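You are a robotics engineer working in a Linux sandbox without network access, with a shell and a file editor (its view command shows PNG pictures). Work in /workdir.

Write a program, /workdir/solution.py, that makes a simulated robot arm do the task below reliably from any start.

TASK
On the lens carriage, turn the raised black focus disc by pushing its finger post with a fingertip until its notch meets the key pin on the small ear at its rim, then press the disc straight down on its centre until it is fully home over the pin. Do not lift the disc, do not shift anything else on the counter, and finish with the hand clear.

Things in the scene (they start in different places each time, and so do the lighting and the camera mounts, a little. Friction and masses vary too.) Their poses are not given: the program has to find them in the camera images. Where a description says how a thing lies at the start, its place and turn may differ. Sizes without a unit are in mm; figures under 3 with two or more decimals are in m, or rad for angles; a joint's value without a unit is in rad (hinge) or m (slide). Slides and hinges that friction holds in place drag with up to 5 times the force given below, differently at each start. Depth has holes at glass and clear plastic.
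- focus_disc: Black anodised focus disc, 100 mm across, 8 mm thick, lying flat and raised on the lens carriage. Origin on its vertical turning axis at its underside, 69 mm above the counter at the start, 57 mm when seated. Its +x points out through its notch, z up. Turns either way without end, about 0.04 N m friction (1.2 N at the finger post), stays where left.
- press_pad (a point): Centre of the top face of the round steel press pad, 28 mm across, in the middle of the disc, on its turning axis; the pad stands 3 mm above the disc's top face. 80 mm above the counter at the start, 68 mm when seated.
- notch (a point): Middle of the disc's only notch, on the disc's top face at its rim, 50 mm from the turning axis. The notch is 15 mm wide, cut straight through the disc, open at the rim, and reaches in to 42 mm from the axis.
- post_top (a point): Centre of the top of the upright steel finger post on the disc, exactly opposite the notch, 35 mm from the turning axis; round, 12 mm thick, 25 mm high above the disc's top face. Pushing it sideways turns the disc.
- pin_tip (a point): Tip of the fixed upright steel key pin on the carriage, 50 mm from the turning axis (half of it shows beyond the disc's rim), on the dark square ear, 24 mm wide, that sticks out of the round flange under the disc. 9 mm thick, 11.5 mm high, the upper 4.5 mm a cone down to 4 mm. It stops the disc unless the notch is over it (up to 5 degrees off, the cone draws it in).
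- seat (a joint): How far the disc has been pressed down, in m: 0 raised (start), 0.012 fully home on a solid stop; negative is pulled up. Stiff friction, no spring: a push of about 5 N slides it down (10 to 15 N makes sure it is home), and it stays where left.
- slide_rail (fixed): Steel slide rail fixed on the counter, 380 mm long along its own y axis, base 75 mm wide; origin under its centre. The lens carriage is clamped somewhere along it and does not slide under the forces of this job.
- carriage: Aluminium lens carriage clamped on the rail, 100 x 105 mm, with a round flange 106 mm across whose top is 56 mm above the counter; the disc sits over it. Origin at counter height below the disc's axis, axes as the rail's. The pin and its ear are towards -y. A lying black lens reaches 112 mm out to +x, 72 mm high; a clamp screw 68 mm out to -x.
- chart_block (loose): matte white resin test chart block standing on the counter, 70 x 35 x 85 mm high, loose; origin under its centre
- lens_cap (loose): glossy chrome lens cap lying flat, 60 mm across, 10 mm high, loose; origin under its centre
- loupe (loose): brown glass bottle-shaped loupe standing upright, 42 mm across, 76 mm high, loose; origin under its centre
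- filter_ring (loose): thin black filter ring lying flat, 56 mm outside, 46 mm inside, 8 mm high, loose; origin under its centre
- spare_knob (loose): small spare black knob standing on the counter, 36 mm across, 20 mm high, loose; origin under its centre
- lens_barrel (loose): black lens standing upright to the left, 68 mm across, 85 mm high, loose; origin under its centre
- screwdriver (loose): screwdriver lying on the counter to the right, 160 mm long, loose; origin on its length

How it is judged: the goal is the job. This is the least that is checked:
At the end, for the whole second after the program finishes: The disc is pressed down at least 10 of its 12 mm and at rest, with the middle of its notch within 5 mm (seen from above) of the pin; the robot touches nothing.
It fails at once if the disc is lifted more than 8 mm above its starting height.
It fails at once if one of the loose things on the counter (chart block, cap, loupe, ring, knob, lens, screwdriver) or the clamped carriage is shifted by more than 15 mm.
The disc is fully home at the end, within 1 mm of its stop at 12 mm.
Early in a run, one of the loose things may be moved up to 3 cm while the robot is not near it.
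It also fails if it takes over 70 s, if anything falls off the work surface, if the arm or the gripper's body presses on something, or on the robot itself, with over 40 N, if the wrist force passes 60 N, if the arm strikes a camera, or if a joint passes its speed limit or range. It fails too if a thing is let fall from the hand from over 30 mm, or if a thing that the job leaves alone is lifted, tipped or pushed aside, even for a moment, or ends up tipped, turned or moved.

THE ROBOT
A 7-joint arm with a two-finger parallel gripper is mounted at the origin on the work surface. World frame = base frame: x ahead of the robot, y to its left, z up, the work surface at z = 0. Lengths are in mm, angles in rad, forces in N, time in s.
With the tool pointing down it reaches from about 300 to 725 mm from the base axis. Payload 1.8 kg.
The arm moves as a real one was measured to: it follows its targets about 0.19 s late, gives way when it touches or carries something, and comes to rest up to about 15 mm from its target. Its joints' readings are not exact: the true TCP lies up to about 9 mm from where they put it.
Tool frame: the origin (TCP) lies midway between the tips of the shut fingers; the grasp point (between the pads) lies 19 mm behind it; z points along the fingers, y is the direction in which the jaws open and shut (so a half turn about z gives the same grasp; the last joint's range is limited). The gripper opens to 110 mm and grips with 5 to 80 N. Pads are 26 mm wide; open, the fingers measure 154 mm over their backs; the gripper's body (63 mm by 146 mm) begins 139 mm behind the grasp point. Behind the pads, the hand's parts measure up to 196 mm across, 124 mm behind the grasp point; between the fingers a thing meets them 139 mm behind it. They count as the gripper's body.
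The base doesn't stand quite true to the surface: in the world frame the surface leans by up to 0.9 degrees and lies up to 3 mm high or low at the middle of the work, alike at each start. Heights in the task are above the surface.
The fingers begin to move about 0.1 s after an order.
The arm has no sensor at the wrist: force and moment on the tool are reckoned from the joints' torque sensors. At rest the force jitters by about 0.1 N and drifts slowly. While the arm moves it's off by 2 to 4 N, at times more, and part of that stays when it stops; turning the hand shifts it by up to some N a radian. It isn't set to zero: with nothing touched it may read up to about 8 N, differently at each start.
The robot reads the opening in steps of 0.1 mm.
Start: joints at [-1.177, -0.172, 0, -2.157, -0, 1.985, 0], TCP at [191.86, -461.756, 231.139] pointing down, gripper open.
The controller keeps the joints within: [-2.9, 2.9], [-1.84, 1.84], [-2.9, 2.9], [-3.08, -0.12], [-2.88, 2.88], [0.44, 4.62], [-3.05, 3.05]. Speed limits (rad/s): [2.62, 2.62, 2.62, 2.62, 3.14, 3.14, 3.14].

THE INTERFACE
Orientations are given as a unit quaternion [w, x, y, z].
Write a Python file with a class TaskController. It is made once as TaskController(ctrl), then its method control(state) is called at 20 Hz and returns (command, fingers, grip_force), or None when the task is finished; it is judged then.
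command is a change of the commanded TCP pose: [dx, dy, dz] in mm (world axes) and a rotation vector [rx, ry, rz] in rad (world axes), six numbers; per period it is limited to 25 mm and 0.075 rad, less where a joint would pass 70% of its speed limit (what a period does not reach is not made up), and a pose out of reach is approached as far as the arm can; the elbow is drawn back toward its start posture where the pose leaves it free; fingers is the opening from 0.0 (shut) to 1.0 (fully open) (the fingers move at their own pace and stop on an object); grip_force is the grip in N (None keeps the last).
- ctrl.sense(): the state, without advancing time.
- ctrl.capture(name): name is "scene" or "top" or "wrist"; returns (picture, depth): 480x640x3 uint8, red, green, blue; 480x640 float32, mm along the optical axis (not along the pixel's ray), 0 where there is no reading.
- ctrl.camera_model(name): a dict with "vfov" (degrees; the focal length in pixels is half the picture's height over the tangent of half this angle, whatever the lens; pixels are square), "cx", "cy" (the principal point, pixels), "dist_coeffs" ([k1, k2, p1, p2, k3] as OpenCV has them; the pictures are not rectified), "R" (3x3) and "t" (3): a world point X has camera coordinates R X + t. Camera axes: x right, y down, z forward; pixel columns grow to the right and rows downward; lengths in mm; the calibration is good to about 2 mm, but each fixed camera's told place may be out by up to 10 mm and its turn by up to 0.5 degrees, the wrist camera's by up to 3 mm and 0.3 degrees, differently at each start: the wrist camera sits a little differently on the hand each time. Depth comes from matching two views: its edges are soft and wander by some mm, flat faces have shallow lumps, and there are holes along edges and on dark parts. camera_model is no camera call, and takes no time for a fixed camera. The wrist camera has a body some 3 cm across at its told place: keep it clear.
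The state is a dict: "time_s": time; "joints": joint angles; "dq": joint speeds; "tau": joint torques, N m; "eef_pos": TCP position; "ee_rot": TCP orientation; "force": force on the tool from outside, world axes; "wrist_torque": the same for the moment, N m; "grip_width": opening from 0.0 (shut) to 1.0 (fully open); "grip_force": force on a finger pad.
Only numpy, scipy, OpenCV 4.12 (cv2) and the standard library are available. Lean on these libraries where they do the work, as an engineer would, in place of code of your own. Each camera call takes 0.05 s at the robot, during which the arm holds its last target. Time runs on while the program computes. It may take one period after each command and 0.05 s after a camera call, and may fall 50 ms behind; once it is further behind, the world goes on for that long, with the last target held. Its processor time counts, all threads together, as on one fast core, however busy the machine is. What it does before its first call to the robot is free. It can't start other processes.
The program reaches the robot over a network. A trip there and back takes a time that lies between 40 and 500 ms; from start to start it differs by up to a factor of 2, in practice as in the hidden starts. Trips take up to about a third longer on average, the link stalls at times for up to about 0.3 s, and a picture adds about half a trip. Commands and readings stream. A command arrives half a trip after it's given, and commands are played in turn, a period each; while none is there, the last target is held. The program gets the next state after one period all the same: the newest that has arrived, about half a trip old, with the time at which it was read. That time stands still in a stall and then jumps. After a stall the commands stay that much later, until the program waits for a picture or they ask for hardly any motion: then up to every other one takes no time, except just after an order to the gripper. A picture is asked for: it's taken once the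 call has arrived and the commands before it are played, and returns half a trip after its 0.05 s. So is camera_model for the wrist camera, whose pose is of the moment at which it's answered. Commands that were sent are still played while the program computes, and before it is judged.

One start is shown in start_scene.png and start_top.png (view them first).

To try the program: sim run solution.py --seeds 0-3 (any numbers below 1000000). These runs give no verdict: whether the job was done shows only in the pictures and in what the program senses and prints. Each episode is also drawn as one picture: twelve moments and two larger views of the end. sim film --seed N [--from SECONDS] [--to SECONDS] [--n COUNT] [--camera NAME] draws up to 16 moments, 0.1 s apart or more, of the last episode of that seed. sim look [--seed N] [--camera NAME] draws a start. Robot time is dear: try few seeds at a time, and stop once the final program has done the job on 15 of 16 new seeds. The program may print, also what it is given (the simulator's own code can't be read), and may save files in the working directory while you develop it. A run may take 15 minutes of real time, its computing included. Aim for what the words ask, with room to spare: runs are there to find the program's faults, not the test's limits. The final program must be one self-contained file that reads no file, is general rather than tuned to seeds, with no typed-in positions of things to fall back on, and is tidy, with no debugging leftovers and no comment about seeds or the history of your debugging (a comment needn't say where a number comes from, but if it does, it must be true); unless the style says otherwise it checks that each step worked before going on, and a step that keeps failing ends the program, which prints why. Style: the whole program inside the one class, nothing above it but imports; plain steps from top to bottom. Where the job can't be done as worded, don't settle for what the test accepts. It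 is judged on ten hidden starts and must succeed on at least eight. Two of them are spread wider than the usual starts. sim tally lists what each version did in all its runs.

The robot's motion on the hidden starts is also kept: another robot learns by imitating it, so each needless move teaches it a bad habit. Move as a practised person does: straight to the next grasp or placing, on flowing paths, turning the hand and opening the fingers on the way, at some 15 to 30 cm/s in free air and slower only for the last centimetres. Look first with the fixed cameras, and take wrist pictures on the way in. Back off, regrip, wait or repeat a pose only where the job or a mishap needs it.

View /workdir/start_scene.png

View /workdir/start_top.png

```bash
cd /workdir; ls -la; sim --help; sim run --help; sim look --help; sim film --help; nproc; python3 -V
```

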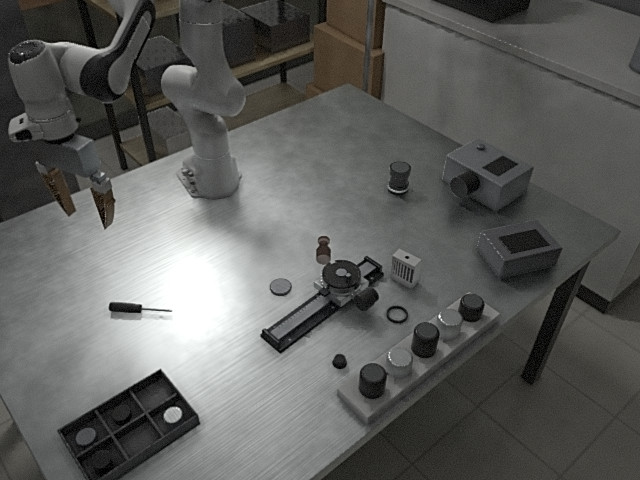

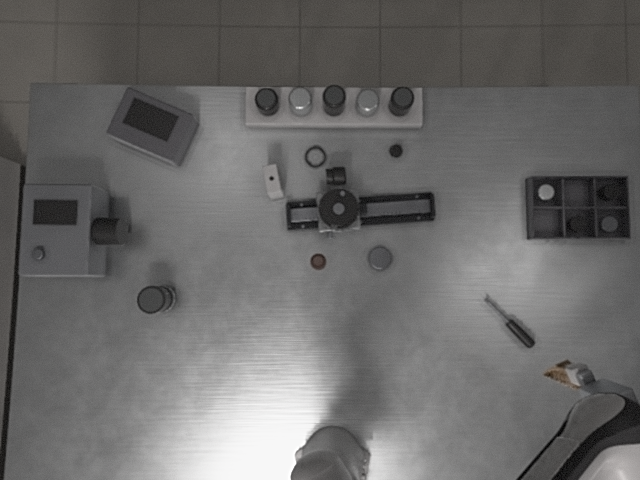

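```text
total 840
drwxr-xr-x  3 agent agent   4096 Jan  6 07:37 .
drwxr-xr-x 23 root  root    4096 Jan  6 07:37 ..
drwxr-xr-x  2 agent agent   4096 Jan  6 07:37 pics
-rw-r--r--  1 agent agent 449493 Jan  1  1970 start_scene.png
-rw-r--r--  1 agent agent 393246 Jan  1  1970 start_top.png
usage: sim [-h] {run,look,film,tally} ...

positional arguments:
  {run,look,film,tally}

options:
  -h, --help            show this help message and exit
usage: sim run [-h] [--seeds SEEDS] [--film] program

positional arguments:
  program

options:
  -h, --help     show this help message and exit
  --seeds SEEDS
  --film
usage: sim look [-h] [--seed SEED] [--camera CAMERA]

options:
  -h, --help       show this help message and exit
  --seed SEED
  --camera CAMERA
usage: sim film [-h] [--seed SEED] [--from START] [--to STOP] [--n N]
                [--camera CAMERA]

options:
  -h, --help       show this help message and exit
  --seed SEED
  --from START
  --to STOP
  --n N
  --camera CAMERA
4
Python 3.13.15
```

```bash
cd /workdir; mkdir -p d; cat > p0.py <<'E'
import numpy as np, pickle, time, os
class TaskController:
    def __init__(s, ctrl):
        s.c=ctrl
    def control(s, st):
        np.set_printoptions(precision=3,suppress=True)
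        out={'st':st}
        print(st)
        for n in ('top','scene','wrist'):
            t=s.c.sense()['time_s']
            out[n]=s.c.capture(n)+(s.c.camera_model(n),)
            print(n,t,s.c.sense()['time_s'],out[n][2])
        k=len(os.listdir('/workdir/d'))
        pickle.dump(out,open('/workdir/d/s%d_%d.pkl'%(k,os.getpid()),'wb'))
        return None
E
sim run p0.py --seeds 0-3; ls d pics
```

```text
seed 0: ran (1.73 s)
  peaks (forces smoothed over 0.04 s; joint_speed as a share of its limit): {'wrist_N': 0.06, 'joint_speed': 0.0}
  printed:
    {'time_s': 0.0, 'joints': array([-1.177, -0.172,  0.   , -2.156, -0.   ,  1.985,  0.   ]), 'dq': array([-0.002, -0.001, -0.002, -0.   ,  0.001,  0.003,  0.002]), 'tau': array([ -1.368, -29.025,  -1.471,  27.291,   0.37 ,   3.344,   0.109]), 'eef_pos': array([ 192.138, -462.253,  231.983]), 'ee_rot': array([ 0.001,  0.832, -0.555,  0.001]), 'force': array([ 2.103,  2.438, -3.982]), 'wrist_torque': array([ 0.377, -0.157,  0.102]), 'grip_force': 0.0, 'grip_width': 0.9995294117647058}
    top 0.0 0.1083 {'vfov': 54.04590387130213, 'cx': 324.9330211786628, 'cy': 243.34389650874928, 'dist_coeffs': array([0.043, 0.   , 0.   , 0.   , 0.   ]), 'R': array([[-0.01 , -1.   ,  0.01 ],
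           [-0.995,  0.009, -0.099],
           [ 0.099, -0.011, -0.995]]), 't': array([  -4.693,  544.134, 1173.485])}
    scene 0.1083 0.2333 {'vfov': 43.56595523239913, 'cx': 322.3076585922446, 'cy': 250.51661725109528, 'dist_coeffs': array([0.027, 0.   , 0.   , 0.   , 0.   ]), 'R': array([[ 0.673,  0.74 , -0.006],
           [ 0.506, -0.466, -0.725],
           [-0.539,  0.485, -0.688]]), 't': array([-357.334, -196.24 , 1941.46 ])}
    wrist 0.2333 0.4083 {'vfov': 57.697591730771435, 'cx': 322.848766643292, 'cy': 240.2908049542505, 'dist_coeffs': array([-0.106,  0.   ,  0.   ,  0.   ,  0.   ]), 'R': array([[-0.924, -0.384,  0.001],
           [-0.375,  0.904,  0.206],
           [-0.08 ,  0.19 , -0.979]]), 't': array([-12.099, 463.193, 560.264])}
seed 1: ran (1.72 s)
  peaks (forces smoothed over 0.04 s; joint_speed as a share of its limit): {'wrist_N': 0.06, 'joint_speed': 0.0}
  printed:
    {'time_s': 0.0, 'joints': array([-1.177, -0.172,  0.   , -2.156,  0.   ,  1.985, -0.   ]), 'dq': array([-0.002, -0.   ,  0.003,  0.002,  0.001,  0.001,  0.002]), 'tau': array([  0.918, -27.911,   0.835,  24.769,   0.863,   2.303,  -0.034]), 'eef_pos': array([ 192.139, -462.258,  231.975]), 'ee_rot': array([ 0.001,  0.832, -0.555,  0.001]), 'force': array([-0.08 , -3.467, -1.058]), 'wrist_torque': array([-0.003,  0.004, -0.036]), 'grip_force': 0.0, 'grip_width': 0.9995294117647058}
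    top 0.0 0.1083 {'vfov': 54.04590387130213, 'cx': 324.9330211786628, 'cy': 243.34389650874928, 'dist_coeffs': array([0.043, 0.   , 0.   , 0.   , 0.   ]), 'R': array([[-0.02 , -1.   ,  0.002],
           [-0.994,  0.02 , -0.109],
           [ 0.109, -0.004, -0.994]]), 't': array([  20.119,  534.957, 1188.413])}
    scene 0.1083 0.225 {'vfov': 43.56595523239913, 'cx': 322.3076585922446, 'cy': 250.51661725109528, 'dist_coeffs': array([0.027, 0.   , 0.   , 0.   , 0.   ]), 'R': array([[ 0.681,  0.733,  0.   ],
           [ 0.493, -0.458, -0.74 ],
           [-0.542,  0.504, -0.673]]), 't': array([-368.899, -197.91 , 1925.055])}
    wrist 0.225 0.4 {'vfov': 57.697591730771435, 'cx': 322.848766643292, 'cy': 240.2908049542505, 'dist_coeffs': array([-0.106,  0.   ,  0.   ,  0.   ,  0.   ]), 'R': array([[-0.924, -0.384,  0.001],
           [-0.375,  0.904,  0.206],
           [-0.08 ,  0.19 , -0.979]]), 't': array([-12.097, 463.193, 560.263])}
seed 2: ran (1.89 s)
  peaks (forces smoothed over 0.04 s; joint_speed as a share of its limit): {'wrist_N': 0.06, 'joint_speed': 0.0}
  printed:
    {'time_s': 0.0, 'joints': array([-1.177, -0.172,  0.   , -2.156, -0.   ,  1.985,  0.   ]), 'dq': array([ 0.002,  0.001,  0.002, -0.002,  0.001,  0.   ,  0.001]), 'tau': array([  0.305, -28.831,   0.248,  26.541,   0.529,   2.83 ,   0.02 ]), 'eef_pos': array([ 192.15 , -462.262,  231.981]), 'ee_rot': array([ 0.001,  0.832, -0.555,  0.001]), 'force': array([-0.172, -0.382, -3.721]), 'wrist_torque': array([ 0.101, -0.278,  0.022]), 'grip_force': 0.0, 'grip_width': 0.9995294117647058}
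    top 0.0 0.225 {'vfov': 54.04590387130213, 'cx': 324.9330211786628, 'cy': 243.34389650874928, 'dist_coeffs': array([0.043, 0.   , 0.   , 0.   , 0.   ]), 'R': array([[ 0.014, -0.999,  0.033],
           [-0.994, -0.017, -0.106],
           [ 0.106, -0.031, -0.994]]), 't': array([ -17.182,  547.556, 1198.179])}
    scene 0.225 0.35 {'vfov': 43.56595523239913, 'cx': 322.3076585922446, 'cy': 250.51661725109528, 'dist_coeffs': array([0.027, 0.   , 0.   , 0.   , 0.   ]), 'R': array([[ 0.674,  0.738, -0.024],
           [ 0.498, -0.477, -0.724],
           [-0.546,  0.476, -0.689]]), 't': array([-357.958, -212.315, 1937.738])}
    wrist 0.35 0.5667 {'vfov': 57.697591730771435, 'cx': 322.848766643292, 'cy': 240.2908049542505, 'dist_coeffs': array([-0.106,  0.   ,  0.   ,  0.   ,  0.   ]), 'R': array([[-0.924, -0.384,  0.001],
           [-0.375,  0.904,  0.206],
           [-0.08 ,  0.19 , -0.979]]), 't': array([-12.096, 463.194, 560.262])}
seed 3: ran (1.68 s)
  peaks (forces smoothed over 0.04 s; joint_speed as a share of its limit): {'wrist_N': 0.06, 'joint_speed': 0.0}
  printed:
    {'time_s': 0.0, 'joints': array([-1.177, -0.172,  0.   , -2.156,  0.   ,  1.985,  0.   ]), 'dq': array([ 0.   ,  0.001, -0.   , -0.002, -0.   , -0.002,  0.001]), 'tau': array([ -0.718, -26.058,  -0.845,  24.041,   0.608,   2.365,   0.071]), 'eef_pos': array([ 192.144, -462.258,  231.98 ]), 'ee_rot': array([ 0.001,  0.832, -0.555,  0.001]), 'force': array([1.498, 0.752, 1.621]), 'wrist_torque': array([-0.018, -0.113,  0.061]), 'grip_force': 0.0, 'grip_width': 0.9995294117647058}
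    top 0.0 0.0917 {'vfov': 54.04590387130213, 'cx': 324.9330211786628, 'cy': 243.34389650874928, 'dist_coeffs': array([0.043, 0.   , 0.   , 0.   , 0.   ]), 'R': array([[ 0.024, -1.   ,  0.002],
           [-0.997, -0.024, -0.074],
           [ 0.074,  0.   , -0.997]]), 't': array([   1.275,  521.636, 1214.05 ])}
    scene 0.0917 0.2083 {'vfov': 43.56595523239913, 'cx': 322.3076585922446, 'cy': 250.51661725109528, 'dist_coeffs': array([0.027, 0.   , 0.   , 0.   , 0.   ]), 'R': array([[ 0.669,  0.743, -0.014],
           [ 0.507, -0.47 , -0.722],
           [-0.543,  0.476, -0.692]]), 't': array([-349.179, -228.35 , 1944.656])}
    wrist 0.2083 0.3667 {'vfov': 57.697591730771435, 'cx': 322.848766643292, 'cy': 240.2908049542505, 'dist_coeffs': array([-0.106,  0.   ,  0.   ,  0.   ,  0.   ]), 'R': array([[-0.924, -0.384,  0.001],
           [-0.375,  0.904,  0.206],
           [-0.08 ,  0.19 , -0.979]]), 't': array([-12.098, 463.193, 560.263])}
4 run
d:
s0_868.pkl
s1_865.pkl
s2_866.pkl
s3_870.pkl

pics:
```

```bash
cd /workdir; cat > v0.py <<'E'
import pickle,glob,cv2,numpy as np
from scipy.spatial.transform import Rotation as Ro
np.set_printoptions(precision=3,suppress=True)
def cloud(d,m):
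    f=240/np.tan(np.radians(m['vfov'])/2);K=np.array([[f,0,m['cx']],[0,f,m['cy']],[0,0,1]])
    u,v=np.meshgrid(np.arange(640.),np.arange(480.))
    n=cv2.undistortPoints(np.stack([u,v],-1).reshape(-1,1,2),K,np.array(m['dist_coeffs'])).reshape(480,640,2)
    P=np.dstack([n*d[...,None],d]);return (P-m['t'])@m['R']
if __name__=='__main__':
  rows=[]
  for fn in sorted(glob.glob('d/s*.pkl')):
    o=pickle.load(open(fn,'rb'));im,d,m=o['top'];P=cloud(d,m)
    h=cv2.applyColorMap(np.clip((P[...,2]+10)*2.2,0,255).astype('u1'),cv2.COLORMAP_JET);h[d==0]=0
    s=np.s_[120:320,200:480]
    rows.append(cv2.resize(np.hstack([im[...,::-1][s],h[s]]),None,fx=2,fy=2,interpolation=cv2.INTER_CUBIC))
    st=o['st'];q=st['ee_rot'];Rt=Ro.from_quat([*q[1:],q[0]]).as_matrix();m=o['wrist'][2]
    print(Rt.T@(-m['R'].T@m['t']-st['eef_pos']),'\n',Rt.T@m['R'].T)
  cv2.imwrite('a.png',np.vstack(rows));cv2.imwrite('b.png',o['wrist'][0][...,::-1])
E
python3 v0.py
```

View /workdir/a.png

View /workdir/b.png

```text
[  68.437   11.872 -220.812] 
 [[-0.    -0.978 -0.208]
 [ 1.    -0.     0.001]
 [-0.001 -0.208  0.978]]
[  68.434   11.882 -220.808] 
 [[-0.    -0.978 -0.208]
 [ 1.    -0.001  0.001]
 [-0.001 -0.208  0.978]]
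[  68.441   11.874 -220.809] 
 [[-0.    -0.978 -0.208]
 [ 1.    -0.     0.001]
 [-0.001 -0.208  0.978]]
[  68.438   11.871 -220.817] 
 [[-0.    -0.978 -0.208]
 [ 1.    -0.     0.001]
 [-0.001 -0.208  0.978]]
```

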